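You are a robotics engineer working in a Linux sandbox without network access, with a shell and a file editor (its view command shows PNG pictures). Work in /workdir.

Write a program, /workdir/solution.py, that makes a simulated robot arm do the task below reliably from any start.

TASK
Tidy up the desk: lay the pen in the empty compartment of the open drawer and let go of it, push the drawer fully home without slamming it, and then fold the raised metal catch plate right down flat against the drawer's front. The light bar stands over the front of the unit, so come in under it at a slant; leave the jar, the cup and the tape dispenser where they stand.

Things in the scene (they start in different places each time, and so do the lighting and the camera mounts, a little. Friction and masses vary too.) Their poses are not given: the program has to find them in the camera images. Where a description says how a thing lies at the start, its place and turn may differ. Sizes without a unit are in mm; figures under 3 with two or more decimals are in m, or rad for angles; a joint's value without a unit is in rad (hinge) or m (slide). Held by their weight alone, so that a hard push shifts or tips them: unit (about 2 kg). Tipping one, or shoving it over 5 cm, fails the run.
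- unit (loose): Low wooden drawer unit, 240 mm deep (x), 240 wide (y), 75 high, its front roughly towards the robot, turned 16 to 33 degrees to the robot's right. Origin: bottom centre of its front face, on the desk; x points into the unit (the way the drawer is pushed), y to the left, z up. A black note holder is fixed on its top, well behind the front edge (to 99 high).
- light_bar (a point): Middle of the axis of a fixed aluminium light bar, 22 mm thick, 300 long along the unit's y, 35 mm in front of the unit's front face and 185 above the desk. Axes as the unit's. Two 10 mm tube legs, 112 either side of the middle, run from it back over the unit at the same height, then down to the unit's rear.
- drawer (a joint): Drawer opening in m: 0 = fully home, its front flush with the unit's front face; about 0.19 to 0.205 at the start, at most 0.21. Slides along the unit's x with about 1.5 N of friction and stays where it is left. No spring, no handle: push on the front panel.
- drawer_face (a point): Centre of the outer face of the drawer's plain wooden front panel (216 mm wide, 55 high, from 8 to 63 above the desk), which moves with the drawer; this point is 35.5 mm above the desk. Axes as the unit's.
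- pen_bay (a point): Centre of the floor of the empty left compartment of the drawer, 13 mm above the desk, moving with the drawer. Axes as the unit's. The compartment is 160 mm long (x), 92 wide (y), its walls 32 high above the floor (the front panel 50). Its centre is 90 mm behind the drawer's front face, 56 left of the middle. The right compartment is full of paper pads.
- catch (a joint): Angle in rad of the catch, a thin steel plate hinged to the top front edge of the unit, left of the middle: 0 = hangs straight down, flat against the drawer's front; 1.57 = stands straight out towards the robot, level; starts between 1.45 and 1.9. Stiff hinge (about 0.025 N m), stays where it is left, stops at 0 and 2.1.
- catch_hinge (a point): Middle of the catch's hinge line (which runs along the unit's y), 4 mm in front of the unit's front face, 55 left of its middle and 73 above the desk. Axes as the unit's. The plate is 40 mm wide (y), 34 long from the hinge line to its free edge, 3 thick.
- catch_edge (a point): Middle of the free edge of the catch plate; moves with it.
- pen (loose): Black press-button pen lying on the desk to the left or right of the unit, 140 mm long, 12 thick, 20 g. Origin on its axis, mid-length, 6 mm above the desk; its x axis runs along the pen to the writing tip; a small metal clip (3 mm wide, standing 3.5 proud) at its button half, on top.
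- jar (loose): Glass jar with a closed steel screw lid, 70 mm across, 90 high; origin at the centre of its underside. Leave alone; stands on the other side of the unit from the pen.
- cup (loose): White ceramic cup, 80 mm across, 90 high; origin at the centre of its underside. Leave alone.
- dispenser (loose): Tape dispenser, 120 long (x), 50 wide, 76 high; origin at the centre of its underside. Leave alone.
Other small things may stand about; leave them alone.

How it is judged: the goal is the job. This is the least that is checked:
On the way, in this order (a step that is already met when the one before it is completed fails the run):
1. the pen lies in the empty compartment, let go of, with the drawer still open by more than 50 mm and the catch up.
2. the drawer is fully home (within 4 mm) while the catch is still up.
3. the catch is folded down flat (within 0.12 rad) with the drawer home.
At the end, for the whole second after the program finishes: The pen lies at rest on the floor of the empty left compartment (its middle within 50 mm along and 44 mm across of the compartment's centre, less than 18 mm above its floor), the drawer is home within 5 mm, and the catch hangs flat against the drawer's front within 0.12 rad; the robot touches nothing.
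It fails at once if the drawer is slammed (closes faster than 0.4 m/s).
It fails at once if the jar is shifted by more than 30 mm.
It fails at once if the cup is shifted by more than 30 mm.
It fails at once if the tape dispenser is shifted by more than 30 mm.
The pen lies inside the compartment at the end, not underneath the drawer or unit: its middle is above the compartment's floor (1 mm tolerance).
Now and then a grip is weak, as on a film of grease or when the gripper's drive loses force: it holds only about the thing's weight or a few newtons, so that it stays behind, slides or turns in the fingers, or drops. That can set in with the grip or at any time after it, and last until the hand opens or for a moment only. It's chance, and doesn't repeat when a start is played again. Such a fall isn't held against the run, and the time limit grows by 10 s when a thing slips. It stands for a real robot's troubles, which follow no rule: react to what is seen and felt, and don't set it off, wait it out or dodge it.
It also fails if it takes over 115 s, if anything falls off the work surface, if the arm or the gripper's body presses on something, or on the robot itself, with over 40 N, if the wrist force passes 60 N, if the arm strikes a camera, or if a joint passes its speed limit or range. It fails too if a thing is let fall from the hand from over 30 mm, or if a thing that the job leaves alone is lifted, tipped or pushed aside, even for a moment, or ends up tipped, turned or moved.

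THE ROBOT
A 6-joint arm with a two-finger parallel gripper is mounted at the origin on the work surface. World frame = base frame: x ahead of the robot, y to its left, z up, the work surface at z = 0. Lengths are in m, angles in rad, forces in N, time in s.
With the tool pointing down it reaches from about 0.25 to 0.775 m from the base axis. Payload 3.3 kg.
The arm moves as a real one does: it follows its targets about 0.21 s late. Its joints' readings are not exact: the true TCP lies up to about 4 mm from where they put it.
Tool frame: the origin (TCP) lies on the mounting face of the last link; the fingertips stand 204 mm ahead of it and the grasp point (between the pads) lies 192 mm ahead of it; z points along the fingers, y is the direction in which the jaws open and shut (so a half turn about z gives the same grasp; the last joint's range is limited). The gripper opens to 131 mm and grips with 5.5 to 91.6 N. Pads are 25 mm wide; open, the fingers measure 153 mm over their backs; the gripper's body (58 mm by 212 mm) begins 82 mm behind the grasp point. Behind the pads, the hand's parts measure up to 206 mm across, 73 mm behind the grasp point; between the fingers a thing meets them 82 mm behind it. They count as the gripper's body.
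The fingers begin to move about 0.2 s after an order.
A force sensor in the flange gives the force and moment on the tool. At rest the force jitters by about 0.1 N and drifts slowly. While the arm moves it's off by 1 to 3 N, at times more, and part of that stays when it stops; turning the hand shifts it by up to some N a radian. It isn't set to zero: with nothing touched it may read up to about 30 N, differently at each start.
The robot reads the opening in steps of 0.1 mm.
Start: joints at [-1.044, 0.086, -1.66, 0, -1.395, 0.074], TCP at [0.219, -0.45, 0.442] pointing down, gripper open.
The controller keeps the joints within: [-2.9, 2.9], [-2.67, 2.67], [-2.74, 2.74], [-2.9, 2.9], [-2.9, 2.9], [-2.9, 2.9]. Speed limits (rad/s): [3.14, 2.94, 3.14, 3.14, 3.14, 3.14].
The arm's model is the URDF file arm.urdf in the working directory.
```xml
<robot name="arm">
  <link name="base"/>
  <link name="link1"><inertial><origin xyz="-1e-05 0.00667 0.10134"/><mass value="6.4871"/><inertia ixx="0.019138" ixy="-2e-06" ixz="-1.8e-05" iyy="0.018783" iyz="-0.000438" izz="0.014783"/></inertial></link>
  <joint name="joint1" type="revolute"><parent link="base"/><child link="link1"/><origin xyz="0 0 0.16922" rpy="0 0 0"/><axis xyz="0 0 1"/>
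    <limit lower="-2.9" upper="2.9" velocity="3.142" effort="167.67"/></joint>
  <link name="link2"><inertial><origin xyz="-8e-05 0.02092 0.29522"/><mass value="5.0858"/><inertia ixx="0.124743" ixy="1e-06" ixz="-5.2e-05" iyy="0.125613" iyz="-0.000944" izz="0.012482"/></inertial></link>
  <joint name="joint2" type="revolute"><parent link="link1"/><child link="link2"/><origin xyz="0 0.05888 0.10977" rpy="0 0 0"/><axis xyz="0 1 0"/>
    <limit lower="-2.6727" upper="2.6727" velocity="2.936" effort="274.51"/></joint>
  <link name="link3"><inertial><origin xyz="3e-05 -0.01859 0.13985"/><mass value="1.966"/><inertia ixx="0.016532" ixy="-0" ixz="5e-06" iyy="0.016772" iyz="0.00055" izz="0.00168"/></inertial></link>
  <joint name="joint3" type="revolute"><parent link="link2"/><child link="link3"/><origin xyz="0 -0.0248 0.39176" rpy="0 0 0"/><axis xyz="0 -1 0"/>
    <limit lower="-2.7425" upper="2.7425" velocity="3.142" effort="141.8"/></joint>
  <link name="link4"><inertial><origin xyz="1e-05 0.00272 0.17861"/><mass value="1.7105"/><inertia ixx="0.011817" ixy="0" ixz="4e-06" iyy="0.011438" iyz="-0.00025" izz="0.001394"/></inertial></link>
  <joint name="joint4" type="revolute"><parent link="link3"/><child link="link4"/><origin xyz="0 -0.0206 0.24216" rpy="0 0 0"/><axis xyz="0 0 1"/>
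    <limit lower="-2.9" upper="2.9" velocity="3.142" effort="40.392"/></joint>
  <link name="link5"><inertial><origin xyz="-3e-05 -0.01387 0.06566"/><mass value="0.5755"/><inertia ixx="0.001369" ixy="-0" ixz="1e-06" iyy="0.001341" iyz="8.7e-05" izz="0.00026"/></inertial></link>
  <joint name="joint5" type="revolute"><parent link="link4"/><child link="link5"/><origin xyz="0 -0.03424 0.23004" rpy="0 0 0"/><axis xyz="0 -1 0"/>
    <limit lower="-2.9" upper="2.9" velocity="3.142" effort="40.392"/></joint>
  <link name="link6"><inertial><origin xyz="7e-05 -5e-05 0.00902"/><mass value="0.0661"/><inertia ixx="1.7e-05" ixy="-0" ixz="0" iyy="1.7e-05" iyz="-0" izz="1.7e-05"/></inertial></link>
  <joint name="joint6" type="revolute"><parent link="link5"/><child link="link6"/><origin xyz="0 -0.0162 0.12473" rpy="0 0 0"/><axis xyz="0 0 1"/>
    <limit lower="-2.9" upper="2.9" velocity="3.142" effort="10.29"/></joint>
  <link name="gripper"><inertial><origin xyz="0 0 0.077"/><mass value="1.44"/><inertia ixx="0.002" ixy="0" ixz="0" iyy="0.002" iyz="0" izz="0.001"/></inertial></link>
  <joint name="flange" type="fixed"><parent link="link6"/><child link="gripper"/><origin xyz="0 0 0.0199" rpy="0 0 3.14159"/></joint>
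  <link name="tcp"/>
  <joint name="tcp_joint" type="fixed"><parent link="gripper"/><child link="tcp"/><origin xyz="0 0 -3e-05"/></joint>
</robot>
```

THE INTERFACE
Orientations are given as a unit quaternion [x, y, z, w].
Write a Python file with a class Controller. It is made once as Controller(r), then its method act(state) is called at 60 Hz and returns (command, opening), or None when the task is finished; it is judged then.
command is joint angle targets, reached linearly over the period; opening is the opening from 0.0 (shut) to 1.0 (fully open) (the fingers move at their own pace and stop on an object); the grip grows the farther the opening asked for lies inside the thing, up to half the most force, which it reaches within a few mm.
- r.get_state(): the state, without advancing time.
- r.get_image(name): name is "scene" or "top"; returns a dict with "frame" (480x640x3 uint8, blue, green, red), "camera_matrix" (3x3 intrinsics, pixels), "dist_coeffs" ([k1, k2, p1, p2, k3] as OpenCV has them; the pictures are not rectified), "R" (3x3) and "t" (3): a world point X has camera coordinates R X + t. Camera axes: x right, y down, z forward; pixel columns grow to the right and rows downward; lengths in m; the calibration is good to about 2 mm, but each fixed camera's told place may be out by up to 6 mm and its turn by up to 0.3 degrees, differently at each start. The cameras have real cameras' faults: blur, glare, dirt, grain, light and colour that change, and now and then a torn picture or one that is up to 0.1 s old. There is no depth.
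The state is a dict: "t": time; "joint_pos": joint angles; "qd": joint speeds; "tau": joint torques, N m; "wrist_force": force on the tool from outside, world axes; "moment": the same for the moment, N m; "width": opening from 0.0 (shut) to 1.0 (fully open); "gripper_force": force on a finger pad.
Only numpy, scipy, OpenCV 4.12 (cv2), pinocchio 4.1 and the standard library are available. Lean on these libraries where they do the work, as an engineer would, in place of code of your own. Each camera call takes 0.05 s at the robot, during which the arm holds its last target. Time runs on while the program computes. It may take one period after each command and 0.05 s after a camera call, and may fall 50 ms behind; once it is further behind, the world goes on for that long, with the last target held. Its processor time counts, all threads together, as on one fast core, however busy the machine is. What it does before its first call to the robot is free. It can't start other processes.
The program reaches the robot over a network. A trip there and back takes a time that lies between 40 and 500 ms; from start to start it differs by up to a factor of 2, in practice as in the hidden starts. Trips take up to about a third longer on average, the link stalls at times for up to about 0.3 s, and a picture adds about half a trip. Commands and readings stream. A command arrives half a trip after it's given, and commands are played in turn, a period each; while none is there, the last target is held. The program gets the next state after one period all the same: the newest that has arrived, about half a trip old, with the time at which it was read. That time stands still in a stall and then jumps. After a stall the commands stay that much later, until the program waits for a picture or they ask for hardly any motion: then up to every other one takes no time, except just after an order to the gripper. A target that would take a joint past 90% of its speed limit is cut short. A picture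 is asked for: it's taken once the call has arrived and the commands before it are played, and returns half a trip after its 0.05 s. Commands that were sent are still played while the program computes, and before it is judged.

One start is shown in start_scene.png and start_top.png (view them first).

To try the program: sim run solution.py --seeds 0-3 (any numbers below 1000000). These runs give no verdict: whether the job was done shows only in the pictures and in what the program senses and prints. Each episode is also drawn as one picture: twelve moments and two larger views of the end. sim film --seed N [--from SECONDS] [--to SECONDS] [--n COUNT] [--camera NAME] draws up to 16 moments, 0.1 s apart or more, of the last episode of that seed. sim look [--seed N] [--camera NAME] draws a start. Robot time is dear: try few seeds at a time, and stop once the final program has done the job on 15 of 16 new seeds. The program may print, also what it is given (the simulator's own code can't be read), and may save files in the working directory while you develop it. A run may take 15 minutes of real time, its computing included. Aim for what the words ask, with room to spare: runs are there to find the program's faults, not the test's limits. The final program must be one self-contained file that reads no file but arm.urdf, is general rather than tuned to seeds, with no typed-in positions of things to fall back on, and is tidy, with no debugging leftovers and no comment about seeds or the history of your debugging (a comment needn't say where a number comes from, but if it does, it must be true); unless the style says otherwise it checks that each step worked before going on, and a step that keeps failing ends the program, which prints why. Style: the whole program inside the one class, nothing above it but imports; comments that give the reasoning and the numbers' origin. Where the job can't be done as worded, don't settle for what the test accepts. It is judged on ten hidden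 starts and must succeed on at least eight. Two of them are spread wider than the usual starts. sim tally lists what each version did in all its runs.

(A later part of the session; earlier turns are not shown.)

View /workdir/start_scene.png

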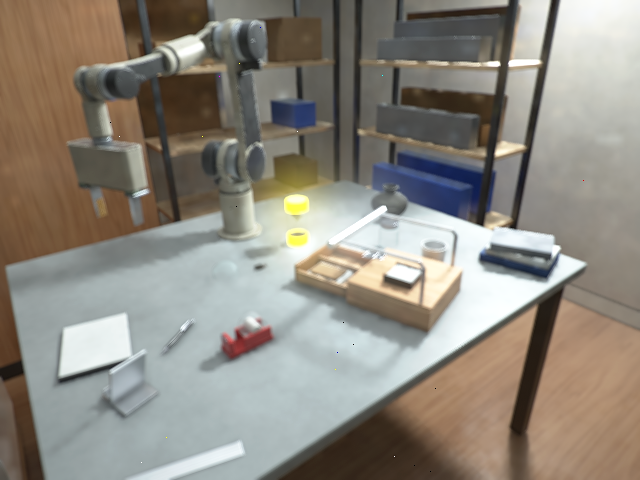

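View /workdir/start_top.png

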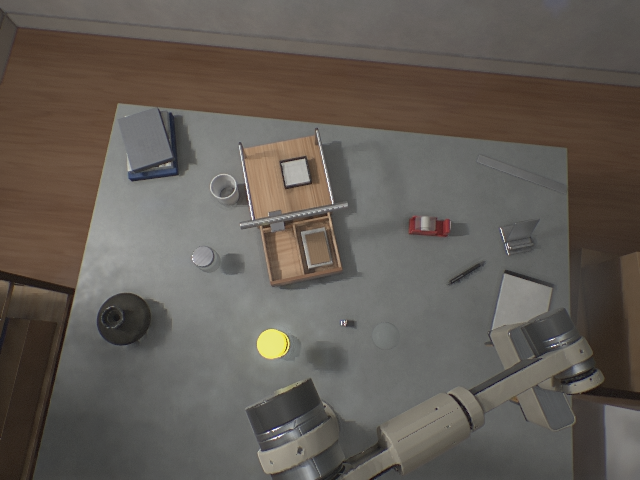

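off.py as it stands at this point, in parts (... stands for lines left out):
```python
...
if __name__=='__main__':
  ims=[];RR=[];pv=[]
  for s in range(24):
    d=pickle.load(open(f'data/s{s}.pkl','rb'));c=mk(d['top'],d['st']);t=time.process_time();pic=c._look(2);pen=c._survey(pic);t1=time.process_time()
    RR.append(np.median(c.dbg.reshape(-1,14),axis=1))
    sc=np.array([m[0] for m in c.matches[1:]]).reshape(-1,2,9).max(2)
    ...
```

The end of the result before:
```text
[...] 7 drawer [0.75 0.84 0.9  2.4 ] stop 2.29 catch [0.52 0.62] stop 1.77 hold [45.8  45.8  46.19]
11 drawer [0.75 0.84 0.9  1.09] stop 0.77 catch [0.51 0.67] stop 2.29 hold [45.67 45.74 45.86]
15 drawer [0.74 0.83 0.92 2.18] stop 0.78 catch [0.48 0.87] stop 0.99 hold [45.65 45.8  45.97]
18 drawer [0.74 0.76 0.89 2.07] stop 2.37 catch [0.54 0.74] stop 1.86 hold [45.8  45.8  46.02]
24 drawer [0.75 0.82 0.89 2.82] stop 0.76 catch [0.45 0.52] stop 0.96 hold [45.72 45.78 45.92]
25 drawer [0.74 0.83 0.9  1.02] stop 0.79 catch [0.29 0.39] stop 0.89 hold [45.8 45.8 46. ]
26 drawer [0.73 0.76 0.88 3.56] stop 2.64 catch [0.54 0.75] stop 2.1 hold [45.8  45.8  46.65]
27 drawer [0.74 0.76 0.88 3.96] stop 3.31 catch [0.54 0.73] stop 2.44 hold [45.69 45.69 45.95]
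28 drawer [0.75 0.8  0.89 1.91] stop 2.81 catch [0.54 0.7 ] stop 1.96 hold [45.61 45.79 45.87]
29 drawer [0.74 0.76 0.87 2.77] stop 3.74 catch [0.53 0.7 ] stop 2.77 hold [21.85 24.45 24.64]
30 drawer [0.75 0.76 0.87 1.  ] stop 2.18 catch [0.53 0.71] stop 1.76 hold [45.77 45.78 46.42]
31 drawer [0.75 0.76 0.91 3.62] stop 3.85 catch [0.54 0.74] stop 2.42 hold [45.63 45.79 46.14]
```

```bash
cd /workdir; python3 - <<'E'
import pickle,cv2,numpy as np
d=pickle.load(open('data/s7.pkl','rb'));T,S=d['top'][0],d['scene'][0]
def pr(c,P):
    q=np.array(c['camera_matrix'])@(np.array(c['R'])@np.array(P)+c['t']);return q[:2]/q[2]
a=cv2.resize(S['frame'],None,fx=2.5,fy=2.5,interpolation=cv2.INTER_CUBIC);b=cv2.resize(T['frame'],None,fx=2.5,fy=2.5,interpolation=cv2.INTER_CUBIC)
for x,y in[(.228,.125),(.255,.55),(.63,-.53),(.62,-.6),(.28,-.19)]:
    for z in(0,.05,.1,.15):
        for im,c in((a,S),(b,T)):cv2.circle(im,tuple(((pr(c,[x,y,z])+.5)*2.5).astype(int)),3,(0,0,255),-1)
cv2.imwrite('pics/z.png',np.vstack([a[400:1100],b[400:1000]]))
E
```

View /workdir/pics/z.png

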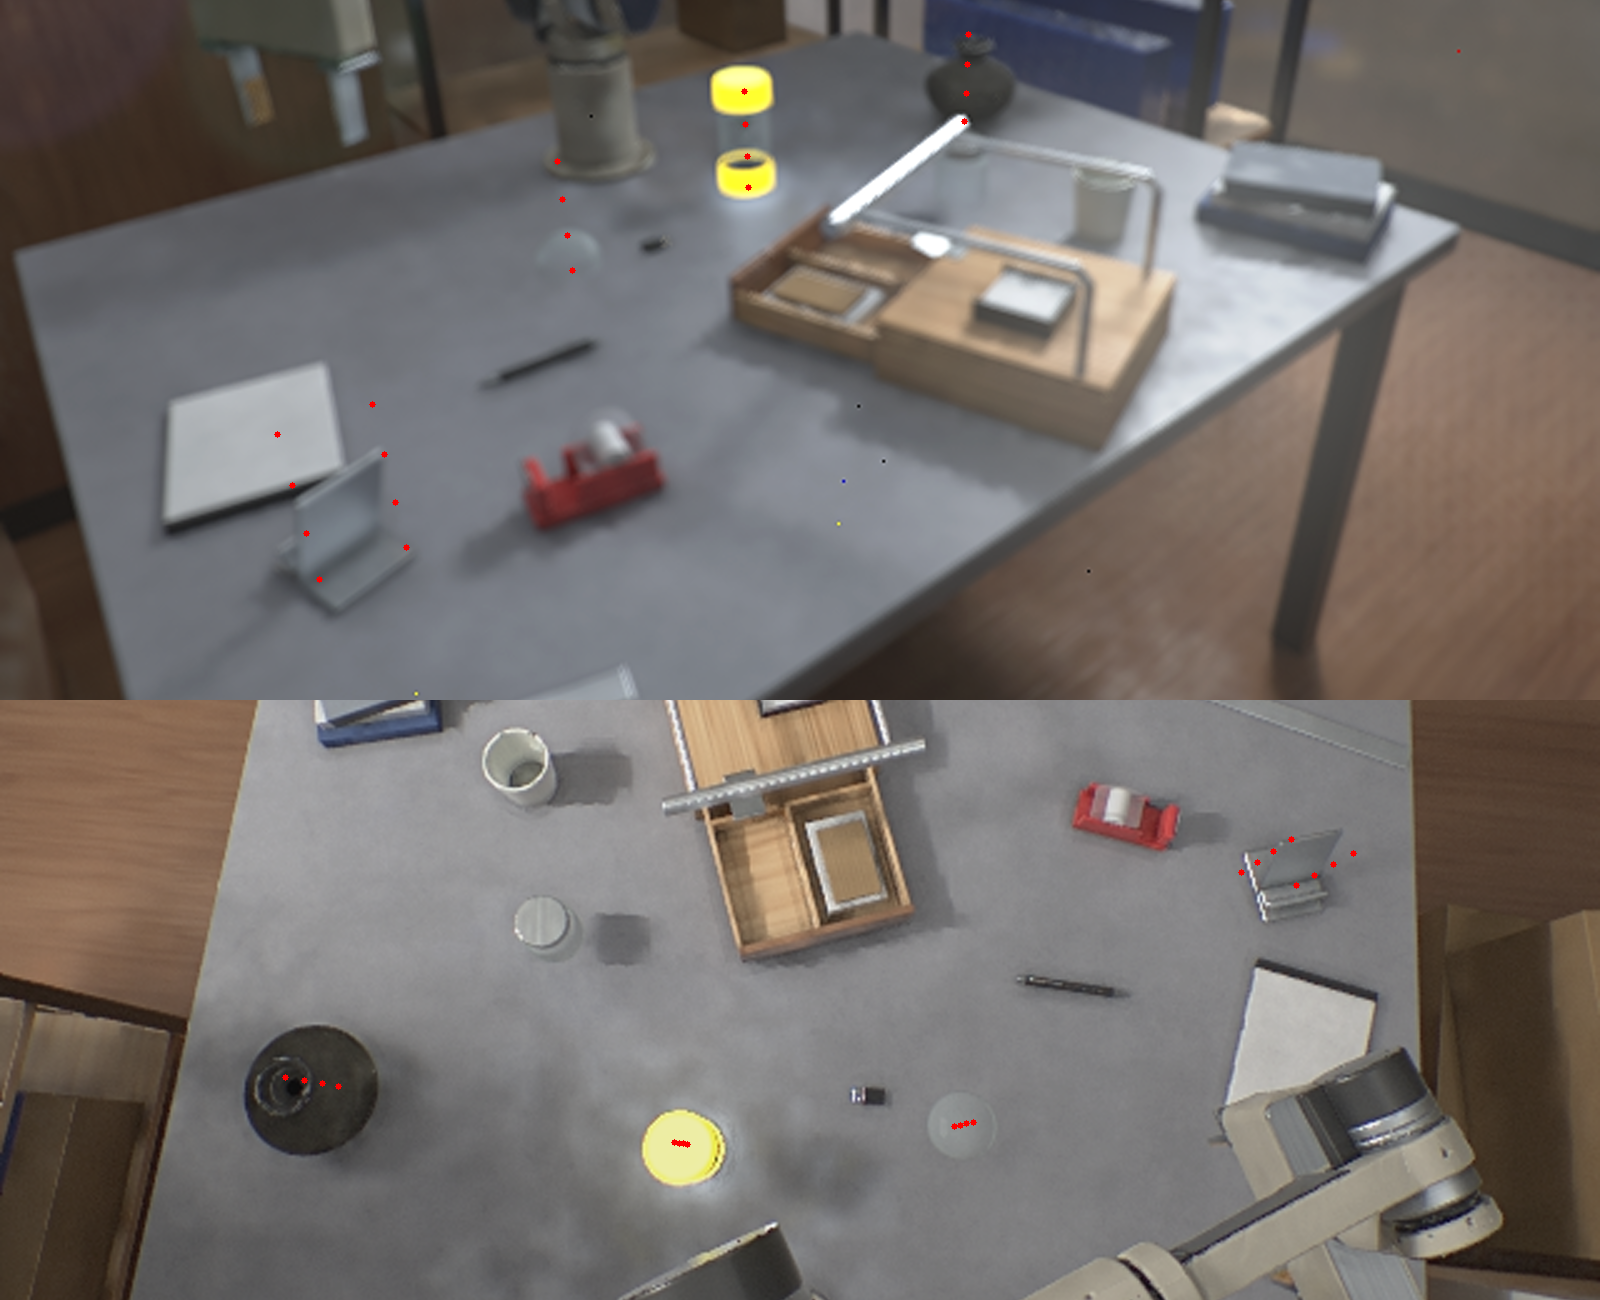

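```bash
cd /workdir; cp solution.py v1.py; cat > solution.py <<'E'
import itertools
from collections import deque

import cv2
import numpy as np
import pinocchio as pin
from scipy.ndimage import gaussian_filter1d, map_coordinates
from scipy.optimize import least_squares
from scipy.spatial.transform import Rotation


class Controller:
    """Lays the pen in the drawer, pushes the drawer home and folds the catch down.

    The job is a generator that yields once per control period. Places come from the
    top camera, which is first corrected against the robot's own hand; heights and
    end stops come from touch. Lengths are in m and angles in rad. The sizes of things
    are those of the task description unless a comment says otherwise.

    A hand pose is (middle of the fingertips, rotation matrix of the tool). A pen is
    the array of its two ends.
    """

    DT = 1 / 60
    UP = np.array([0.0, 0.0, 1.0])

    TIP = 0.204            # flange to fingertips
    STROKE = 0.131
    PAD = 0.0125           # half a pad's width
    FINGER = 0.011         # a finger's thickness: (153 - 131) / 2 mm
    PEN_RADIUS = 0.006
    PEN_HALF = 0.070
    BAY = np.array([0.090, 0.056, 0.013])   # floor's centre; x counts from the drawer's face
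    BAR = np.array([-0.035, 0.0, 0.185])
    BAR_RADIUS = 0.011

    TRAVEL_Z = 0.22        # the fingertips pass over the light bar, whose top is at 0.196
    CARRY_Z = 0.17         # the scene camera sees the pen over the light bar
    ENTRY_TILT = 0.23      # puts the pen's ends 32 mm apart in height: see _entry_poses
    AREA = np.array([[0.15, -0.65], [0.93, 0.65]])   # corners of the part of the desk searched

    class Failed(Exception):
        """A step kept failing; the message says why."""

    class Picture:
        """An undistorted image, the camera that took it and the arm's joints at the time."""

        def __init__(self, shots, joints, shift):
            self.joints, self.shift = joints, shift
            self.intrinsics = np.array(shots[0]["camera_matrix"], float)
            self.camera = pin.SE3(np.array(shots[0]["R"], float), np.array(shots[0]["t"], float))
            self.eye = self.camera.inverse().translation
            # Scaling the desk to (1, 1, 1) takes out exposure and the light's colour;
            # the median of the shots takes out grain and a torn picture.
            frames = [cv2.undistort(shot["frame"], self.intrinsics, np.array(shot["dist_coeffs"], float))
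                      + np.float32(1) for shot in shots]
            desk = Controller._grid(0.0, 0.01)
            self.image = np.median([f / np.median(self.sample(f, desk), axis=(0, 1)) for f in frames], axis=0)

            # Warmth of colour: high on wood and on the beige hand, lit or shaded; 0 on the desk.
            blue, red = self.image[..., 0], self.image[..., 2]
            self.warmth = (red - blue) / (red + blue + 0.05)

            # Two layers that show the pen: narrow dark marks, and glints up to 2 pixels wide.
            grey = np.clip(self.image[..., 1:].mean(2) * 100, 1, 255)
            matt = cv2.morphologyEx(grey, cv2.MORPH_OPEN, np.ones((3, 3), np.uint8))
            around = cv2.medianBlur(matt.astype(np.uint8), 17)
            self.marks = np.dstack([np.clip(1 - matt / around, 0, 1), np.clip((grey - matt) / around, 0, 0.4)])

        def project(self, points):
            seen = (points @ self.camera.rotation.T + self.camera.translation) @ self.intrinsics.T
            return seen[..., :2] / seen[..., 2:] + self.shift

        def pixels(self, points):
            return self.project(np.asarray(points)).round().astype(np.int32)

        def sample(self, image, points):
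            """The values of an image of this camera at a 2-D array of world points."""
            return cv2.remap(image, self.project(points).astype(np.float32), None,
                             cv2.INTER_LINEAR, borderMode=cv2.BORDER_REPLICATE)

        def at_height(self, points, z):
            """Slides points along the camera's rays to the height z."""
            rays = points - self.eye
            return self.eye + rays * ((z - self.eye[2]) / rays[..., 2])[..., None]

        def edges(self, points, outward):
            """Edge points and their outward directions, as pixels and unit normals."""
            pixels = self.project(points)
            normals = self.project(points + 0.001 * outward) - pixels
            return pixels, normals / (np.linalg.norm(normals, axis=1, keepdims=True) + 1e-9)

    def __init__(self, r):
        self.robot = r
        self.model = pin.buildModelFromUrdf("arm.urdf")
        self.data = self.model.createData()
        self.flange = self.model.getFrameId("tcp")
        self.state = None
        self.q = None                  # joint targets
        self.opening = self.STROKE     # jaw target
        self.forces = deque(maxlen=15)
        self.pad_forces = deque(maxlen=3)
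        self.shift = np.zeros(2)       # correction of the top camera, in pixels
        self.unit = None               # x, y, yaw of the unit, and the drawer's opening
        self.scenery = None            # the top picture's marks that are not the pen
        self.backdrop = None           # the scene picture's dark marks at the start
        self.bystanders = None         # points on top of the cup, jar and dispenser
        self.clutter = None            # points on things of unknown height
        self.job = self._job()

    def act(self, state):
        self.state = state
        self.forces.append(np.array(state["wrist_force"]))
        self.pad_forces.append(state["gripper_force"])
        if self.q is None:
            self.q = np.array(state["joint_pos"])
        try:
            next(self.job)
        except StopIteration:
            return None
        except self.Failed as why:
            print(f"Stopped at {state['t']:.1f} s: {why}")
            return None
        return self.q, self.opening / self.STROKE

    # ------------------------------------------------------------------ the job

    def _job(self):
        home = self._fk(self.q)
        self.backdrop = cv2.dilate(self._look("scene", 1).marks[..., 0], np.ones((3, 3), np.uint8))
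        for _ in range(3):
            picture = self._look("top", 3)
            pen = self._survey(picture)
            if pen is not None:
                break
        else:
            raise self.Failed("cannot find the unit and the pen")
        yield from self._calibrate(np.sign(pen[:, 1].mean()))
        picture.shift = self.shift
        pen = self._survey(picture)
        if pen is None:
            raise self.Failed("the corrected camera no longer finds the unit and the pen")
        yield from self._stow_pen(pen, home)
        stop_force = yield from self._close_drawer()
        yield from self._fold_catch(stop_force)
        print(f"Done at {self.state['t']:.1f} s: pen stowed, drawer home, catch flat")

    def _calibrate(self, side):
        """Shows the hand to the top camera and shifts its pictures to agree with the arm.

        The camera's told pose may be 13 mm out at the desk (6 mm, and 0.3 degrees over
        1.4 m), more than the 10 mm that the pen has to spare in its compartment. The
        hand is shown on the pen's side, pointing across the arm so as not to be hidden.
        """
        self.opening = 0.044
        for x in (0.44, 0.40, 0.47):
            pose = np.array([x, side * 0.22, self.TRAVEL_Z]), self._attitude(-side * 0.5, 0.95)
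            yield from self._move([pose], 0.5)
            yield from self._settle()
            picture = self._look("top", 2)
            pixels, normals = self._hand_outline(picture, *pose)
            shift, agreeing = self._fit_edges(picture, lambda s: (pixels + s, normals), np.zeros(2), (7, 3))
            self.note("calib", shift, agreeing)
            if agreeing > 0.5:
                self.shift = shift
                return
        raise self.Failed("cannot find the hand in the top camera")

    def _stow_pen(self, pen, home):
        """Picks the pen up from wherever it lies until it is seen in its compartment."""
        for _ in range(4):
            grasp = self._plan_grasp(pen)
            if not ((yield from self._pick(pen, grasp)) and (yield from self._lay(pen, grasp))):
                print(f"The pen slipped or was missed at {self.state['t']:.1f} s; looking for it")
            yield from self._rise()
            # The arm stands aside, first a little and then altogether.
            y = self._fk(self.q)[0][1]
            aside = np.array([0.42, y - np.copysign(0.27 + abs(y) / 2, y), self.TRAVEL_Z])
            for pose in ((aside, self._attitude(np.arctan2(aside[1], aside[0]), 0)), home):
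                yield from self._move([pose], 0.5)
                yield from self._settle(0.01)
                pen = self._find_pen_again(self._look("top", 2))
                if pen is not None:
                    break
            else:
                raise self.Failed("cannot find the pen again")
            self.note("inbay", self._in_unit(pen) - self._bay())
            # On the floor between the walls, give or take the camera's error.
            if np.all(abs(self._in_unit(pen) - self._bay()) < [0.090, 0.054, 0.010]):
                return
        raise self.Failed("the pen would not go into its compartment")

    def _pick(self, pen, grasp):
        """Feels for the surface under the pen, grips and lifts; False if nothing is held."""
        self.opening = grasp["opening"]
        above, carry, clear, near = self._approach_poses(pen, grasp)
        yield from self._move([above], 0.5)
        yield from self._settle(0.03)
        yield from self._move([clear, near], 0.2)
        # The pads reach only 6 mm past the axis of a pen on the desk, and the arm's
        # height may be 4 mm out, so the fingertips go down until they touch.
        touch, _ = yield from self._creep(-self.UP, 0.013)
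        self.note("desk", touch)
        self.opening = 0.0
        yield from self._wait_for_fingers()
        self.note("grip", self.state["width"] * self.STROKE, self.state["gripper_force"])
        return not self._lost() and (yield from self._move([clear, carry], 0.15, self._lost))

    def _lay(self, pen, grasp):
        """Carries the pen to its compartment and lets go; False if it slipped on the way."""
        hover, *entry = self._entry_poses(grasp)
        # The fingers keep in front of the light bar, which they would not clear.
        start = self._fk(self.q)
        local = self._in_unit(start[0])
        local[0] = min(local[0], self._in_unit(hover[0])[0])
        corner = self._on_unit(local), start[1]
        if not (yield from self._move([corner, hover], 0.25, self._lost)):
            return False
        yield from self._settle(0.01)
        if self._turned_in_hand(self._look("scene", 1), grasp):
            if (yield from self._move([corner, start], 0.25, self._lost)):
                yield from self._put_back(pen, grasp)
            return False
        if not (yield from self._move(entry, 0.08, self._lost)):
            return False
        touch, _ = yield from self._creep(-self.UP, 0.013)
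        self.note("floor", touch, self.state["width"] * self.STROKE)
        self.opening = 0.030
        yield from self._wait_for_fingers()
        return True

    def _put_back(self, pen, grasp):
        """Lowers a pen that has turned, in a grip so light that the desk turns it level."""
        _, _, clear, near = self._approach_poses(pen, grasp)
        self.opening = self.state["width"] * self.STROKE - 0.0004
        yield from self._move([clear, near], 0.04, self._wrist_above(8.0))
        self.opening = grasp["opening"]

    def _rise(self):
        """Frees the fingers and lifts them clear: straight up, then along their length."""
        self.opening = max(self.opening, 0.026)
        yield from self._wait_for_fingers()
        tip, turn = self._fk(self.q)
        clear = np.array([tip[0], tip[1], max(tip[2], 0.06)]), turn
        yield from self._move([clear, self._drawn_back(clear, self.TRAVEL_Z)], 0.25)

    def _close_drawer(self):
        """Pushes with shut fingers, below the catch and to its right.

        The hand starts upright, to keep out of the clutter near the robot, and leans
        back as it goes, to pass 30 mm under the light bar. Returns the force on a pad
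        that tells an end stop from the drawer's friction.
        """
        def pose(x, y):
            return self._push_pose([x, y, 0.036], np.interp(x, [-0.16, -0.01], [0.05, 0.63]))

        def room(y):
            things = [(self.bystanders, 0.0), (self.clutter, 0.0)]
            return min(0.03, *(self._clearance(*pose(x, y), 0.0, things) for x in stations[::3])) + 0.1 * y

        stations = np.linspace(-self.unit[3] - 0.022, -0.010, 19)
        y = max((0.0, -0.025, -0.05, -0.075), key=room)
        self.note("push", y, room(y))
        path = [pose(x, y) for x in stations]
        self.opening = 0.0
        yield from self._move([self._drawn_back(path[0], self.TRAVEL_Z)], 0.5)
        yield from self._settle(0.03)
        yield from self._move(path[:1], 0.25)
        yield from self._settle(0.01)

        # Measured on a pad: the drawer slides at 0.7 to 0.9 N, the whole unit at 1.8 N
        # and more. The threshold is set midway, from the friction felt on the way.
        pushes = []

        def jammed():
            if self.state["gripper_force"] > 0.2:
                pushes.append(self.state["gripper_force"])
            return len(pushes) > 40 and min(pushes[-20:]) > np.median(pushes) + 0.5

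        if not (yield from self._move(path, 0.07, jammed)):
            raise self.Failed("the drawer jams on its way in")
        if not pushes:
            raise self.Failed("the fingers did not feel the drawer")
        stop_force = np.median(pushes) + 0.5
        touch, farthest = yield from self._creep(self._inward(), 0.022, stop_force)
        if touch is None:
            raise self.Failed("felt no end stop where the drawer should be home")
        self.note("home", touch - 0.010, farthest - touch)
        # The unit gives way at the end stop, so its front is where the fingers got to.
        self.unit[:2] += (stations[-1] + farthest) * self._inward()[:2]
        self.unit[3] = 0.0
        yield from self._move([pose(-0.07, y)], 0.12)
        return stop_force

    def _fold_catch(self, stop_force):
        """Wipes the slanted fingertips down over the plate, then presses it flat.

        The fingers' foremost edge comes down 10 mm in front of the hinge, from a height
        at which their lower edge clears the plate at its highest, and presses 21 mm below
        the hinge. The slant keeps the hand's body about 25 mm from the light bar, and the
        lean to the right keeps it inside the unit's width and above the jar.
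        """
        def pose(x, z):
            return self._push_pose([x, 0.055, z], 0.8, 0.2)

        for _ in range(3):
            yield from self._move([pose(-0.07, 0.114), pose(-0.014, 0.114)], 0.12)
            yield from self._settle(0.005)
            touch = None
            if (yield from self._move([pose(-0.014, 0.066), pose(-0.011, 0.052)], 0.04, self._wrist_above(10.0))):
                touch, _ = yield from self._creep(self._inward(), 0.013, stop_force)
            self.note("catch", touch)
            yield from self._move([pose(-0.07, 0.06)], 0.12)
            # A flat plate stands 5.5 mm proud of the drawer. At 0.12 rad it would be met
            # 2.5 mm sooner; had the fingers missed it, they would go on to the drawer.
            if touch is not None and -0.008 < touch - 0.011 < -0.002:
                yield from self._settle(0.02)
                self.snap("end")
                return
        raise self.Failed("the catch does not feel flat against the drawer")

    # ------------------------------------------------------------------ geometry

    def _on_unit(self, points, unit=None):
        """Unit frame to world."""
        x, y, yaw, _ = self.unit if unit is None else unit
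        return np.asarray(points) @ pin.rpy.rpyToMatrix(0.0, 0.0, yaw).T + [x, y, 0]

    def _in_unit(self, points):
        """World to unit frame."""
        x, y, yaw, _ = self.unit
        return (np.asarray(points) - [x, y, 0]) @ pin.rpy.rpyToMatrix(0.0, 0.0, yaw)

    def _inward(self):
        """The way the drawer closes."""
        return np.array([np.cos(self.unit[2]), np.sin(self.unit[2]), 0.0])

    def _bay(self):
        """Centre of the compartment's floor, in the unit's frame."""
        return self.BAY - [self.unit[3], 0, 0]

    @classmethod
    def _grid(cls, z, step):
        """The searched area at height z as a map of points: columns along x, rows along y."""
        x, y = np.meshgrid(*(np.arange(low, high, step) for low, high in cls.AREA.T))
        return np.dstack([x, y, np.full_like(x, z)])

    @staticmethod
    def _attitude(heading, slant, lean=0.0):
        """Fingers down, then swung forward by slant and left by lean; jaws open sideways."""
        return Rotation.from_euler("ZYX", [heading, -slant, lean]).as_matrix() * [1, -1, -1]

    @staticmethod
    def _drawn_back(pose, z):
        """The pose moved along the fingers until their tips are at height z."""
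        tip, turn = pose
        return tip + (z - tip[2]) / turn[2, 2] * turn[:, 2], turn

    def _push_pose(self, point, slant, least_lean=0.0):
        """The pose that has the shut fingers' foremost edge at a point of the unit's frame.

        A slanted hand can come into line with the forearm, where the wrist is
        singular, so it leans sideways enough to stay out of the arm's plane.
        """
        yaw, point, inward = self.unit[2], self._on_unit(point), self._inward()
        fingers = self._attitude(yaw, slant)[:, 2]
        wrist = point - (self.TIP + 0.145) * fingers     # 0.145: joint 5 to flange in arm.urdf
        off_plane = np.cross(wrist, fingers)[2] / np.hypot(*wrist[:2])
        turn = self._attitude(yaw, slant, np.clip(0.4 * np.sin(slant) - off_plane, least_lean, 0.35))
        return point - self.PAD * turn[:, 0] - self.FINGER * abs(turn[:, 1] @ inward) * inward, turn

    def _holding_pose(self, middle, heading, pitch, grasp):
        """The hand's pose for a pen whose far end points along heading, raised by pitch."""
        along, _, down = self._attitude(heading, pitch).T
        # The pads' lowest corner is level with the pen's underside.
        depth = self.PEN_RADIUS - self.PAD * np.sin(grasp["slant"])
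        tip = middle + grasp["offset"] * along + depth * down
        return tip, self._attitude(heading, pitch + grasp["slant"])

    def _approach_poses(self, pen, grasp):
        """Way to the pen: at travel and carrying height, over the drawer's walls, 6 mm short."""
        axis = (pen[1] - pen[0]) * grasp["sense"]
        heading, pitch = np.arctan2(axis[1], axis[0]), np.arctan2(axis[2], np.hypot(*axis[:2]))
        tip, turn = self._holding_pose(pen.mean(0), heading, pitch, grasp)
        clear = tip + 0.05 * self.UP, turn
        return (self._drawn_back(clear, self.TRAVEL_Z), self._drawn_back(clear, self.CARRY_Z),
                clear, (tip + 0.006 * self.UP, turn))

    def _entry_poses(self, grasp):
        """Way into the compartment, from carrying height to 6 mm above its floor.

        The catch overhangs the compartment and leaves a gap hardly longer than the
        pen. So the pen comes down far end first, 14 mm in front of the catch, slides
        under it, and is levelled. It ends 2 mm behind the middle: too far back would
        only nudge the drawer, too far forward would leave it on the front panel.
        """
        x, y, floor = self._bay()
        front, last, tilt = min(x - 0.008, -0.120), x + 0.002, -self.ENTRY_TILT
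        steps = ((front - 0.010, self.CARRY_Z, 0), (front, 0.115, tilt), (front, 0.066, tilt),
                 (last, 0.056, tilt), (last, floor + self.PEN_RADIUS + 0.006, 0))
        return [self._holding_pose(self._on_unit([x, y, z]), self.unit[2], pitch, grasp)
                for x, z, pitch in steps]

    def _plan_grasp(self, pen):
        """Chooses the grasp that leaves the hand most room, at the pen and at the drawer.

        The hand always leans along the pen, by ENTRY_TILT at least, so that it does not
        tip towards the light bar when the pen goes in far end first. The offset is the
        fingertips' place along the pen.
        """
        bar, rims = self._unit_obstacles()
        known = [bar, rims, (self.bystanders, 0.0)]
        options = []
        for sense, slant, offset in itertools.product((1, -1), (self.ENTRY_TILT, 0.45), (0.002, -0.012, -0.026)):
            grasp = {"sense": sense, "slant": slant, "offset": offset}
            above, _, clear, near = self._approach_poses(pen, grasp)
            joints = self._ik(*near)
            if joints is None or self._ik(*above) is None:
                continue
            down, turn = near[0] - 0.006 * self.UP, near[1]
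            tips = np.vstack([np.linspace(above[0], clear[0], 4), np.linspace(clear[0], down, 4)[1:]])
            at_drawer = self._clearance(*self._entry_poses(grasp)[-2], 2 * self.PEN_RADIUS, [bar])
            elsewhere = min(0.02, *(self._clearance(tip, turn, 0.044, [(self.clutter, 0.0)]) for tip in tips))
            for opening in (0.044, 0.034, 0.026):
                room = min(at_drawer, opening / 2 - self.PEN_RADIUS,
                           *(self._clearance(tip, turn, opening, known) for tip in tips))
                # Other things equal: a central, upright grip and little turning of the wrist.
                score = room + 0.3 * elsewhere - 0.15 * abs(offset) - 0.015 * slant - 0.0003 * abs(joints[5])
                if room > 0.001:
                    options.append((score, dict(grasp, opening=opening, room=room)))
        if not options:
            raise self.Failed("there is no room to grip the pen where it lies")
        self.note("grasp", max(options, key=lambda option: option[0])[1])
        return max(options, key=lambda option: option[0])[1]

    def _unit_obstacles(self):
        """The light bar, and the unit's rims, catch and legs, each as (points, radius)."""
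        def line(a, b):
            return np.linspace(a, b, int(np.linalg.norm(np.subtract(a, b)) / 0.006) + 2)

        face = -self.unit[3]
        rims = [line([face + 0.005, -0.103, 0.058], [face + 0.005, 0.103, 0.058]),
                line([face + 0.173, -0.103, 0.040], [face + 0.173, 0.103, 0.040]),
                line([-0.034, 0.040, 0.078], [-0.034, 0.070, 0.078])]
        rims += [line([face + 0.005, y, 0.040], [0, y, 0.040]) for y in (-0.104, 0.007, 0.104)]
        rims += [line([0.005, y, 0.070], [0.235, y, 0.070]) for y in (-0.115, 0.115)]
        rims += [line([-0.035, y, 0.185], [0.235, y, 0.185]) for y in (-0.112, 0.112)]
        bar = line(self.BAR - [0, 0.142, 0], self.BAR + [0, 0.142, 0])
        return (self._on_unit(bar), self.BAR_RADIUS), (self._on_unit(np.vstack(rims)), 0.005)

    def _clearance(self, tip, turn, opening, obstacles):
        """Least distance to the obstacles from boxes round the fingers, slides, body and wrist."""
        side = (opening + self.FINGER) / 2
        centres = np.array([[0, side, -0.047], [0, -side, -0.047], [0, 0, -0.090],
                            [0, 0, -0.149], [0, 0, -0.260]])
        halves = np.array([[self.PAD, self.FINGER / 2, 0.047], [self.PAD, self.FINGER / 2, 0.047],
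                           [0.020, opening / 2 + 0.038, 0.005], [0.029, 0.106, 0.055],
                           [0.035, 0.035, 0.060]])
        least = np.inf
        for points, radius in obstacles:
            beyond = abs(((points - tip) @ turn)[:, None] - centres) - halves
            distance = np.linalg.norm(np.maximum(beyond, 0), axis=2) + np.minimum(beyond.max(2), 0)
            least = min(least, distance.min(initial=np.inf) - radius)
        return least

    def _ground(self, points):
        """Height of what lies under points: the desk, the unit or a part of the drawer.

        The compartment is taken 5 mm too wide, as a pen seen along a wall lies beside it
        and not on it. The height of the paper pads is an estimate.
        """
        x, y, _ = self._in_unit(points).T
        behind = x + self.unit[3]
        drawer = (behind > 0) & (x < 0) & (abs(y) < 0.108)
        inside = drawer & (abs(behind - self.BAY[0]) < 0.082)
        return np.select([inside & (abs(y - self.BAY[1]) < 0.051), inside & (abs(y) < 0.102),
                          drawer & (behind < 0.01), drawer, (x >= 0) & (x < 0.24) & (abs(y) < 0.12)],
                         [self.BAY[2], 0.035, 0.063, 0.045, 0.075], 0.0)

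    # ------------------------------------------------------------------ motion and touch

    def _fk(self, q):
        pin.framesForwardKinematics(self.model, self.data, np.asarray(q))
        pose = self.data.oMf[self.flange]
        return pose.translation + self.TIP * pose.rotation[:, 2], pose.rotation.copy()

    def _ik(self, tip, turn, q=None):
        """Joints for a pose, near q or else elbow up with the wrist unflipped; None if none."""
        goal = pin.SE3(turn, tip - self.TIP * turn[:, 2])
        if q is None:
            azimuth = np.arctan2(goal.translation[1], goal.translation[0])
            twist = azimuth - np.arctan2(turn[1, 0], turn[0, 0])
            q = np.array([azimuth, 0.2, -1.9, 0, -1.0, (twist + np.pi) % (2 * np.pi) - np.pi])
        for _ in range(60):
            jacobian = pin.computeFrameJacobian(self.model, self.data, q, self.flange)
            pin.framesForwardKinematics(self.model, self.data, q)
            error = pin.log6(self.data.oMf[self.flange].actInv(goal)).vector
            if np.linalg.norm(error) < 1e-5:
                return q if np.all(abs(q) < self.model.upperPositionLimit - 0.08) else None
            step = np.linalg.solve(jacobian.T @ jacobian + 1e-6 * np.eye(6), jacobian.T @ error)
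            q = q + step * min(1, 0.25 / abs(step).max())
        return None

    def _joints(self, tip, turn, q=None):
        q = self._ik(tip, turn, q)
        if q is None:
            raise self.Failed(f"the arm cannot reach {np.round(tip, 3)}")
        return q

    def _move(self, poses, speed, abort=None):
        """Takes the fingertips through poses on straight lines; False if abort() stopped it.

        The hand turns as it would if the joints moved evenly, which keeps the wrist
        inside its range. No joint goes faster than 1.6 rad/s, about half its limit.
        """
        path, times = [self.q], [0.0]
        for tip, turn in poses:
            first, last = path[-1], self._joints(tip, turn)
            origin = self._fk(first)[0]
            length = np.linalg.norm(tip - origin)
            count = int(max(length / 0.01, abs(last - first).max() / 0.08)) + 1
            for share in np.arange(1, count + 1) / count:
                even = first + share * (last - first)
                path.append(self._joints(origin + share * (tip - origin), self._fk(even)[1], even))
                times.append(times[-1] + max(length / count / speed, abs(path[-1] - path[-2]).max() / 1.6))
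        # Smoothing over 0.4 s bounds the acceleration and rounds the corners.
        window = np.hanning(25) / np.hanning(25).sum()
        clock = np.arange(-0.4, times[-1] + 0.4 + self.DT, self.DT)
        smooth = [np.convolve(np.interp(clock, times, joint), window, "valid") for joint in np.transpose(path)]
        for q in np.transpose(smooth):
            self.q = q
            yield
            if abort is not None and abort():
                return False
        return True

    def _settle(self, tolerance=0.0015):
        """Waits, 2 s at most, until the readings have caught up with the target."""
        for _ in range(120):
            if abs(self.state["joint_pos"] - self.q).max() < tolerance:
                return
            yield

    def _creep(self, direction, distance, pad_force=None):
        """Moves until a pad feels pad_force (or 0.5 N more than now), then eases off.

        Returns the way gone at the touch (None if there was none) and at the farthest.
        The pad's reading is quiet and shows about half of a push on the fingertips; the
        wrist's wanders by 4 N and serves only as a safeguard. The arm gives about 1 mm
        per 13 N (measured) and the readings come late, so the target never leads the
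        reported position by more than 1.6 mm, which bounds the force on any link.
        """
        def gone():
            return (self._fk(self.state["joint_pos"])[0] - origin) @ direction

        yield from self._settle()
        origin, turn = self._fk(self.q)
        if pad_force is None:
            pad_force = max(self.pad_forces) + 0.5
        hard, asked = self._wrist_above(10.0), 0.0
        for _ in range(900):
            if min(self.pad_forces) > pad_force or hard():
                touch = farthest = gone()
                self.q = self._joints(origin + (touch - 0.001) * direction, turn, self.q)
                # The commands already on their way push on for a moment.
                for _ in range(30):
                    yield
                    farthest = max(farthest, gone())
                return touch, farthest
            if gone() > distance - 0.0002:
                break
            asked = min(asked + 0.005 * self.DT, gone() + 0.0016, distance)
            self.q = self._joints(origin + asked * direction, turn, self.q)
            yield
        return None, gone()

    def _wrist_above(self, limit):
        """A test for whether the force on the wrist has changed by more than limit since now."""
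        rest = np.mean(self.forces, axis=0)
        return lambda: np.linalg.norm(np.mean(list(self.forces)[-3:], axis=0) - rest) > limit

    def _wait_for_fingers(self):
        """Waits, 2 s at most, until the fingers are at their target or grip firmly."""
        for _ in range(120):
            gap = self.state["width"] * self.STROKE - self.opening
            if abs(gap) < 0.002 or (self.opening == 0 and min(self.pad_forces) > 30):
                return
            yield

    def _lost(self):
        """The jaws have shut to well under the pen's 12 mm."""
        return self.state["width"] * self.STROKE < 0.008

    # ------------------------------------------------------------------ vision

    def _look(self, camera, count):
        shots = [self.robot.get_image(camera) for _ in range(count)]
        return self.Picture(shots, self.q, self.shift if camera == "top" else np.zeros(2))

    def _survey(self, picture):
        """Finds the unit, the things around it and the pen; returns the pen, or None."""
        self.unit = self._find_unit(picture)
        if self.unit is None:
            return None
        hidden = self._arm_mask(picture)
        for box in (((-self.unit[3], 0), (-0.108, 0.108), (0.008, 0.063)),
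                    ((0, 0.24), (-0.12, 0.12), (0, 0.19)),
                    ((-0.046, -0.024), (-0.15, 0.15), (0.174, 0.196))):
            corners = picture.pixels(self._on_unit(list(itertools.product(*box))))
            cv2.fillConvexPoly(hidden, cv2.convexHull(corners), 1)
        # A pen on the grey desk has no colour, unlike the tape dispenser.
        coloured = (cv2.blur(picture.warmth, (5, 5)) > 0.15).astype(np.uint8)
        pen = self._find_pen(picture, picture.marks, hidden | cv2.dilate(coloured, np.ones((5, 5))))
        if pen is not None:
            self.scenery = cv2.dilate(picture.marks, np.ones((2, 2)))
            cv2.line(self.scenery, *picture.pixels(pen), 0, 11)
            self._find_bystanders(picture, coloured * (1 - cv2.dilate(hidden, np.ones((9, 9)))))
        return pen

    def _arm_mask(self, picture):
        """The pixels that the arm covers, drawn as thick lines from the elbow to the hand."""
        mask = np.zeros(picture.warmth.shape, np.uint8)
        tip, turn = self._fk(picture.joints)
        elbow, wrist = self.data.oMi[3].translation, self.data.oMi[5].translation
        body, across = tip - 0.15 * turn[:, 2], 0.08 * turn[:, 1]
        for a, b, width in ((elbow, wrist, 0.15), (wrist, body, 0.08), (body - across, body + across, 0.10)):
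            thickness = int(width * picture.intrinsics[0, 0] / picture.camera.act(b)[2])
            cv2.line(mask, *picture.pixels([a, b]), 1, thickness)
        return mask

    @staticmethod
    def _fit_edges(picture, outline, values, reaches):
        """Adjusts values until outline(values) lies where the warmth falls off most steeply.

        outline gives pixels and their outward normals; each round searches as many
        pixels either way as its reach. Also returns the share of points that agree.
        """
        for reach in reaches:
            pixels, normals = outline(values)
            steps = np.arange(-reach, reach + 0.01, 0.25)
            across = steps[:, None, None] * normals[:, None, None]
            along = np.arange(-2, 3)[:, None] * (normals[:, ::-1] * [1, -1])[:, None, None]
            u, v = np.moveaxis(pixels[:, None, None] + across + along, -1, 0)
            profiles = map_coordinates(picture.warmth, [v, u], order=1, mode="nearest").mean(2)
            fall = -gaussian_filter1d(profiles, 3, axis=1, order=1, mode="nearest")
            found = pixels + steps[fall.argmax(1), None] * normals
            weights = np.clip(fall.max(1) / max(np.percentile(fall.max(1), 60), 1e-6), 0, 1)

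            def misses(trial):
                return ((outline(trial)[0] - found) * normals).sum(1)

            values = least_squares(lambda trial: weights * misses(trial), values,
                                   loss="cauchy", f_scale=0.4, x_scale="jac").x
        return values, np.mean((abs(misses(values)) < 0.8) & (weights > 0.3))

    def _hand_outline(self, picture, tip, turn):
        """The rim of the beige shell of the hand's body, on the face turned to the camera.

        The shell's extent along the tool was measured in pictures, against the fingertips.
        """
        points, outward = [], []
        for side in (1, -1):
            points += [np.linspace([0.029, side * 0.035, z], [0.029, side * 0.090, z], 8) for z in (-0.0045, 0.1015)]
            # An end that the camera can see is beige too, out to its farther, rounded edge.
            x = -0.020 if (picture.eye - tip) @ turn[:, 1] * side > 0.105 else 0.020
            points.append(np.linspace([x, side * 0.105, 0.010], [x, side * 0.105, 0.085], 16))
            outward += [[0, 0, -1]] * 8 + [[0, 0, 1]] * 8 + [[0, side, 0]] * 16
        return picture.edges((np.vstack(points) - [0, 0, self.TIP]) @ turn.T + tip, np.array(outward) @ turn.T)

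    def _unit_outline(self, picture, unit):
        """Edges where wood or card meets grey or white, for the unit's pose and opening.

        The drawer's front face is often too dark to show its foot, so the opening is
        read from the brown cover of the paper pads. Its rectangle, and the drawer's
        apparent width, were measured in top pictures.
        """
        near, far = 0.038 - unit[3], 0.133 - unit[3]
        edges = [((0.24, -0.09), (0.24, 0.09), (1, 0), 0.075),
                 ((near - 0.02, 0.109), (far, 0.109), (0, 1), 0.045),
                 ((near - 0.02, -0.109), (far, -0.109), (0, -1), 0.045),
                 ((near, -0.072), (near, -0.028), (-1, 0), 0.035),
                 ((far, -0.072), (far, -0.028), (1, 0), 0.035),
                 ((near + 0.008, -0.020), (far - 0.008, -0.020), (0, 1), 0.035),
                 ((near + 0.008, -0.080), (far - 0.008, -0.080), (0, -1), 0.035)]
        axes = pin.rpy.rpyToMatrix(0.0, 0.0, unit[2])
        points = self._on_unit(np.vstack([np.linspace([*a, z], [*b, z], 14) for a, b, _, z in edges]), unit)
        outward = np.repeat([[*normal, 0] for _, _, normal, _ in edges], 14, axis=0) @ axes.T
        # Right of the catch, the light bar is a grey band with wood on both sides.
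        bar = self._on_unit(self.BAR + np.linspace([0, -0.09, 0], [0, 0.02, 0], 14), unit)
        side = np.cross(axes[:, 1], picture.eye - bar)
        side /= np.linalg.norm(side, axis=1, keepdims=True)
        return picture.edges(np.vstack([points, bar + self.BAR_RADIUS * side, bar - self.BAR_RADIUS * side]),
                             np.vstack([outward, -side, side]))

    def _find_unit(self, picture):
        """Matches the footprint of the unit and its open drawer to the wood; None if no match."""
        step, half = 0.005, 56
        wood = np.pad(np.clip(picture.sample(picture.warmth, self._grid(0.05, step)) / 0.15, 0, 1), half)
        u, v = np.meshgrid(*[np.arange(-half, half + 1) * step] * 2)
        matches = []
        for yaw in np.radians(np.arange(-5, 56, 2.5)):
            x, y = u * np.cos(yaw) + v * np.sin(yaw), v * np.cos(yaw) - u * np.sin(yaw)
            outside = np.maximum(np.maximum(x - 0.245, -0.205 - x), abs(y) - np.where(x > 0, 0.122, 0.108))
            border = np.where(abs(outside) < 0.03, -np.sign(outside), 0).astype(np.float32)
            _, score, _, cell = cv2.minMaxLoc(cv2.matchTemplate(wood, border, cv2.TM_CCORR))
            matches.append((score, *(self.AREA[0] + np.array(cell) * step), yaw))
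        return self._fit_unit(picture, np.array([*max(matches)[1:], 0.2]))

    def _fit_unit(self, picture, guess):
        """The unit's pose and opening, fitted to its edges; None if too few of them agree."""
        unit, agreeing = self._fit_edges(picture, lambda u: self._unit_outline(picture, u), guess, (6, 4, 2.5))
        self.note("unit", unit, agreeing)
        return unit if agreeing > 0.6 and 0.15 < unit[3] < 0.22 else None

    def _find_bystanders(self, picture, coloured):
        """Finds cup and jar by their round rims and the dispenser by its red.

        Anything else that has colour is clutter, and is taken to be 180 mm tall.
        """
        step = 0.002
        plan = picture.sample(picture.image.mean(2), self._grid(0.09, step))
        plan = cv2.GaussianBlur(np.clip(plan * 110, 0, 255).astype(np.uint8), (0, 0), 1)
        circles = cv2.HoughCircles(plan, cv2.HOUGH_GRADIENT, 1, 30, param1=30, param2=18, minRadius=16, maxRadius=22)
        centres = np.zeros((0, 3)) if circles is None else circles[0] * [step, step, 0] + [*self.AREA[0], 0.09]
        # A circle on the unit is a false one.
        centres = centres[self._ground(centres) == 0]
        angles = np.linspace(0, 2 * np.pi, 40, endpoint=False)
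        rims = centres[:, None] + 0.041 * np.column_stack([np.cos(angles), np.sin(angles), 0 * angles])

        grid = self._grid(0.076, 0.008)
        _, green, red = np.moveaxis(picture.sample(picture.image, grid), -1, 0)
        coloured, reddish = picture.sample(coloured, grid) > 0, red > 1.3 * green
        self.bystanders = np.vstack([*rims, grid[coloured & reddish]])
        self.clutter = np.vstack([grid[coloured & ~reddish] * [1, 1, 0] + z * self.UP for z in (0.10, 0.14, 0.18)])

    def _find_pen(self, picture, marks, hidden):
        """The pen, as if it lay on the desk, or None.

        A bar filter proposes places and two patterns settle them, one of the black
        barrel and one of the steel parts. The second keeps a shadow from pulling the
        match sideways and tells which way round the pen lies.
        """
        dark, glints = (np.ascontiguousarray(marks[..., layer]) * (1 - hidden) for layer in (0, 1))
        step = 0.003
        grid = self._grid(self.PEN_RADIUS, step)
        plan = picture.sample(dark, grid)
        u, v = np.meshgrid(*[np.arange(-32, 33) * step] * 2)
        headings, responses = np.radians(np.arange(0, 180, 6)), []
        for heading in headings:
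            x, y = abs(u * np.cos(heading) + v * np.sin(heading)), abs(v * np.cos(heading) - u * np.sin(heading))
            core = (x < 0.055) & (y < 0.005)
            around = ((x < 0.055) & (y > 0.009) & (y < 0.018)) | ((x > 0.072) & (x < 0.095) & (y < 0.012))
            responses.append(cv2.filter2D(plan, -1, np.float32(core / core.sum() - around / around.sum())))
        reach = np.hypot(grid[..., 0], grid[..., 1])
        response = np.max(responses, axis=0) * ((reach > 0.22) & (reach < 0.8))

        # The patterns are in mm from the pen's middle, as measured in top pictures.
        x, y = np.meshgrid(np.arange(-90, 91), np.arange(-18, 19))
        barrel, clip = (x >= -59) & (x <= 50), (x >= -54) & (x <= -13)
        ends = (abs(x) <= 68) & ~barrel
        black = barrel * (abs(y) <= 5) + 0.25 * ends * (abs(y) <= 3)
        steel = (0.15 * barrel + 0.85 * clip + 0.7 * ends) * (abs(y) <= 2)
        black, steel = (cv2.GaussianBlur(np.float32(pattern), (0, 0), 1.5) for pattern in (black, steel))

        x, y = np.meshgrid(np.arange(-110, 111) * 0.001, np.arange(-31, 32) * 0.001)
        matches = [(0.0, None)]
        for _ in range(10):
            _, contrast, _, (column, row) = cv2.minMaxLoc(response)
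            if contrast < 0.04:
                break
            cv2.circle(response, (column, row), 14, 0, -1)
            coarse = headings[np.argmax([r[row, column] for r in responses])]
            for heading in coarse + np.radians(np.add.outer([0, 180], np.arange(-6, 6.1, 1.5))).ravel():
                along, across, _ = pin.rpy.rpyToMatrix(0.0, 0.0, heading).T
                patch = grid[row, column] + x[..., None] * along + y[..., None] * across
                # The steel that shines is on the pen's upper side.
                scores = (self._likeness(picture.sample(dark, patch), black)
                          + self._likeness(picture.sample(glints, patch + 0.004 * self.UP), steel)) / 2
                _, score, _, (i, j) = cv2.minMaxLoc(scores)
                middle = patch[j + black.shape[0] // 2, i + black.shape[1] // 2]
                matches.append((score, middle + np.outer([-1, 1], self.PEN_HALF * along)))
        score, pen = max(matches, key=lambda match: match[0])
        self.note("pen", score, pen)
        self.matches = matches
        return pen if score > 0.45 else None

    @staticmethod
    def _likeness(image, pattern):
        """Normalised correlation, marked down where the pattern is fainter than 0.08."""
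        strength = cv2.matchTemplate(image, pattern, cv2.TM_CCOEFF) / (pattern.var() * pattern.size)
        return cv2.matchTemplate(image, pattern, cv2.TM_CCOEFF_NORMED) * np.clip(strength / 0.08, 0, 1)

    def _find_pen_again(self, picture):
        """The pen after it has left the hand, on the desk or on the drawer; or None."""
        # The pen may have nudged the drawer.
        unit = self._fit_unit(picture, self.unit)
        if unit is not None:
            self.unit = unit
        seen = self._find_pen(picture, np.maximum(picture.marks - self.scenery, 0), self._arm_mask(picture))
        if seen is None:
            return None
        # One camera gives no height, so the pen is taken to rest on what lies under it:
        # on the pair of supports, one either side of its middle, that holds it highest.
        share = np.linspace(-0.46, 0.46, 44)
        heights = np.full(2, self.BAY[2] + self.PEN_RADIUS)
        for _ in range(3):
            pen = picture.at_height(seen, heights)
            under = self._ground(pen.mean(0) + np.outer(share, pen[1] - pen[0])) + self.PEN_RADIUS
            rises = (under[22:] - under[:22, None]) / (share[22:] - share[:22, None])
            middles = under[:22, None] - rises * share[:22, None]
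            heights = middles.max() + rises.flat[middles.argmax()] * np.array([-0.5, 0.5])
        return picture.at_height(seen, heights)

    def _turned_in_hand(self, picture, grasp):
        """Whether the scene camera shows a pen that should be level clearly pitched.

        Between the pads the pen can only pitch, so each pitch is scored by the darkness
        along its two free halves. The camera is uncorrected, so the line may also shift.
        """
        dark = np.maximum(picture.marks[..., 0] - self.backdrop, 0)
        tip, turn = self._fk(picture.joints)
        spans = np.linspace(-0.055, 0.055, 45) - grasp["offset"]
        shifts = np.array([x * self._inward() + z * self.UP
                           for x in np.linspace(-0.012, 0.012, 7) for z in np.linspace(-0.018, 0.012, 16)])
        pitches, scores = np.radians(np.arange(-90, 90, 3)), []
        for pitch in pitches:
            line = np.outer(spans, self._attitude(self.unit[2], pitch)[:, 0])
            x, _, z = (line @ turn).T
            free = (abs(x) > 0.030) | (z > 0.025)
            scores.append(picture.sample(dark, tip + shifts[:, None] + line[free]).sum(1).max() / len(spans))
        level = np.max(scores, where=abs(pitches) < 0.12, initial=0)
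        self.note("inhand", float(np.degrees(pitches[np.argmax(scores)])), float(max(scores)), float(level))
        return max(scores) > 1.2 * level + 0.02

    def note(self, *a):
        pass

    def snap(self, tag):
        pass
E
cat > off.py <<'E'
import pickle,time,cv2,numpy as np,sys
from solution import Controller
np.set_printoptions(precision=1,suppress=True,linewidth=190)
class C(Controller):
    def note(s,k,*a):s.n[k]=a
def mk(st):
    c=C(None);c.n={};c.state=st;c.q=st['joint_pos'];return c
if __name__=='__main__':
  ims=[]
  for s in range(24):
    d=pickle.load(open(f'data/s{s}.pkl','rb'));c=mk(d['st']);t=time.process_time();pic=c.Picture(d['top'],c.q,np.zeros(2));pen=c._survey(pic);t1=time.process_time()
    if pen is None:print(s,c.n);continue
    g=c._plan_grasp(pen);t2=time.process_time();gen=c._close_drawer();next(gen)
    print(s,c.unit*[1e3,1e3,57.3,1e3],round(c.n['unit'][1],2),pen.mean(0)[:2]*1e3,round(c.n['pen'][0],2),len(c.bystanders),len(c.clutter),[round(float(x),3) for x in g.values()],np.array(c.n['push'])*1e3,round(t1-t,2),round(t2-t1,2))
    a=np.clip(pic.image*120,0,255).astype('u1')
    for u in pic.pixels(c.bystanders):cv2.circle(a,tuple(u),0,(0,255,0),-1)
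    for u in pic.pixels(c.clutter):cv2.circle(a,tuple(u),0,(255,0,0),-1)
    ims.append(a[100:380,100:550])
  cv2.imwrite('pics/z.png',np.vstack([np.hstack(ims[i:i+4]) for i in range(0,len(ims)//4*4,4)]))
E
OMP_NUM_THREADS=1 python3 off.py
```

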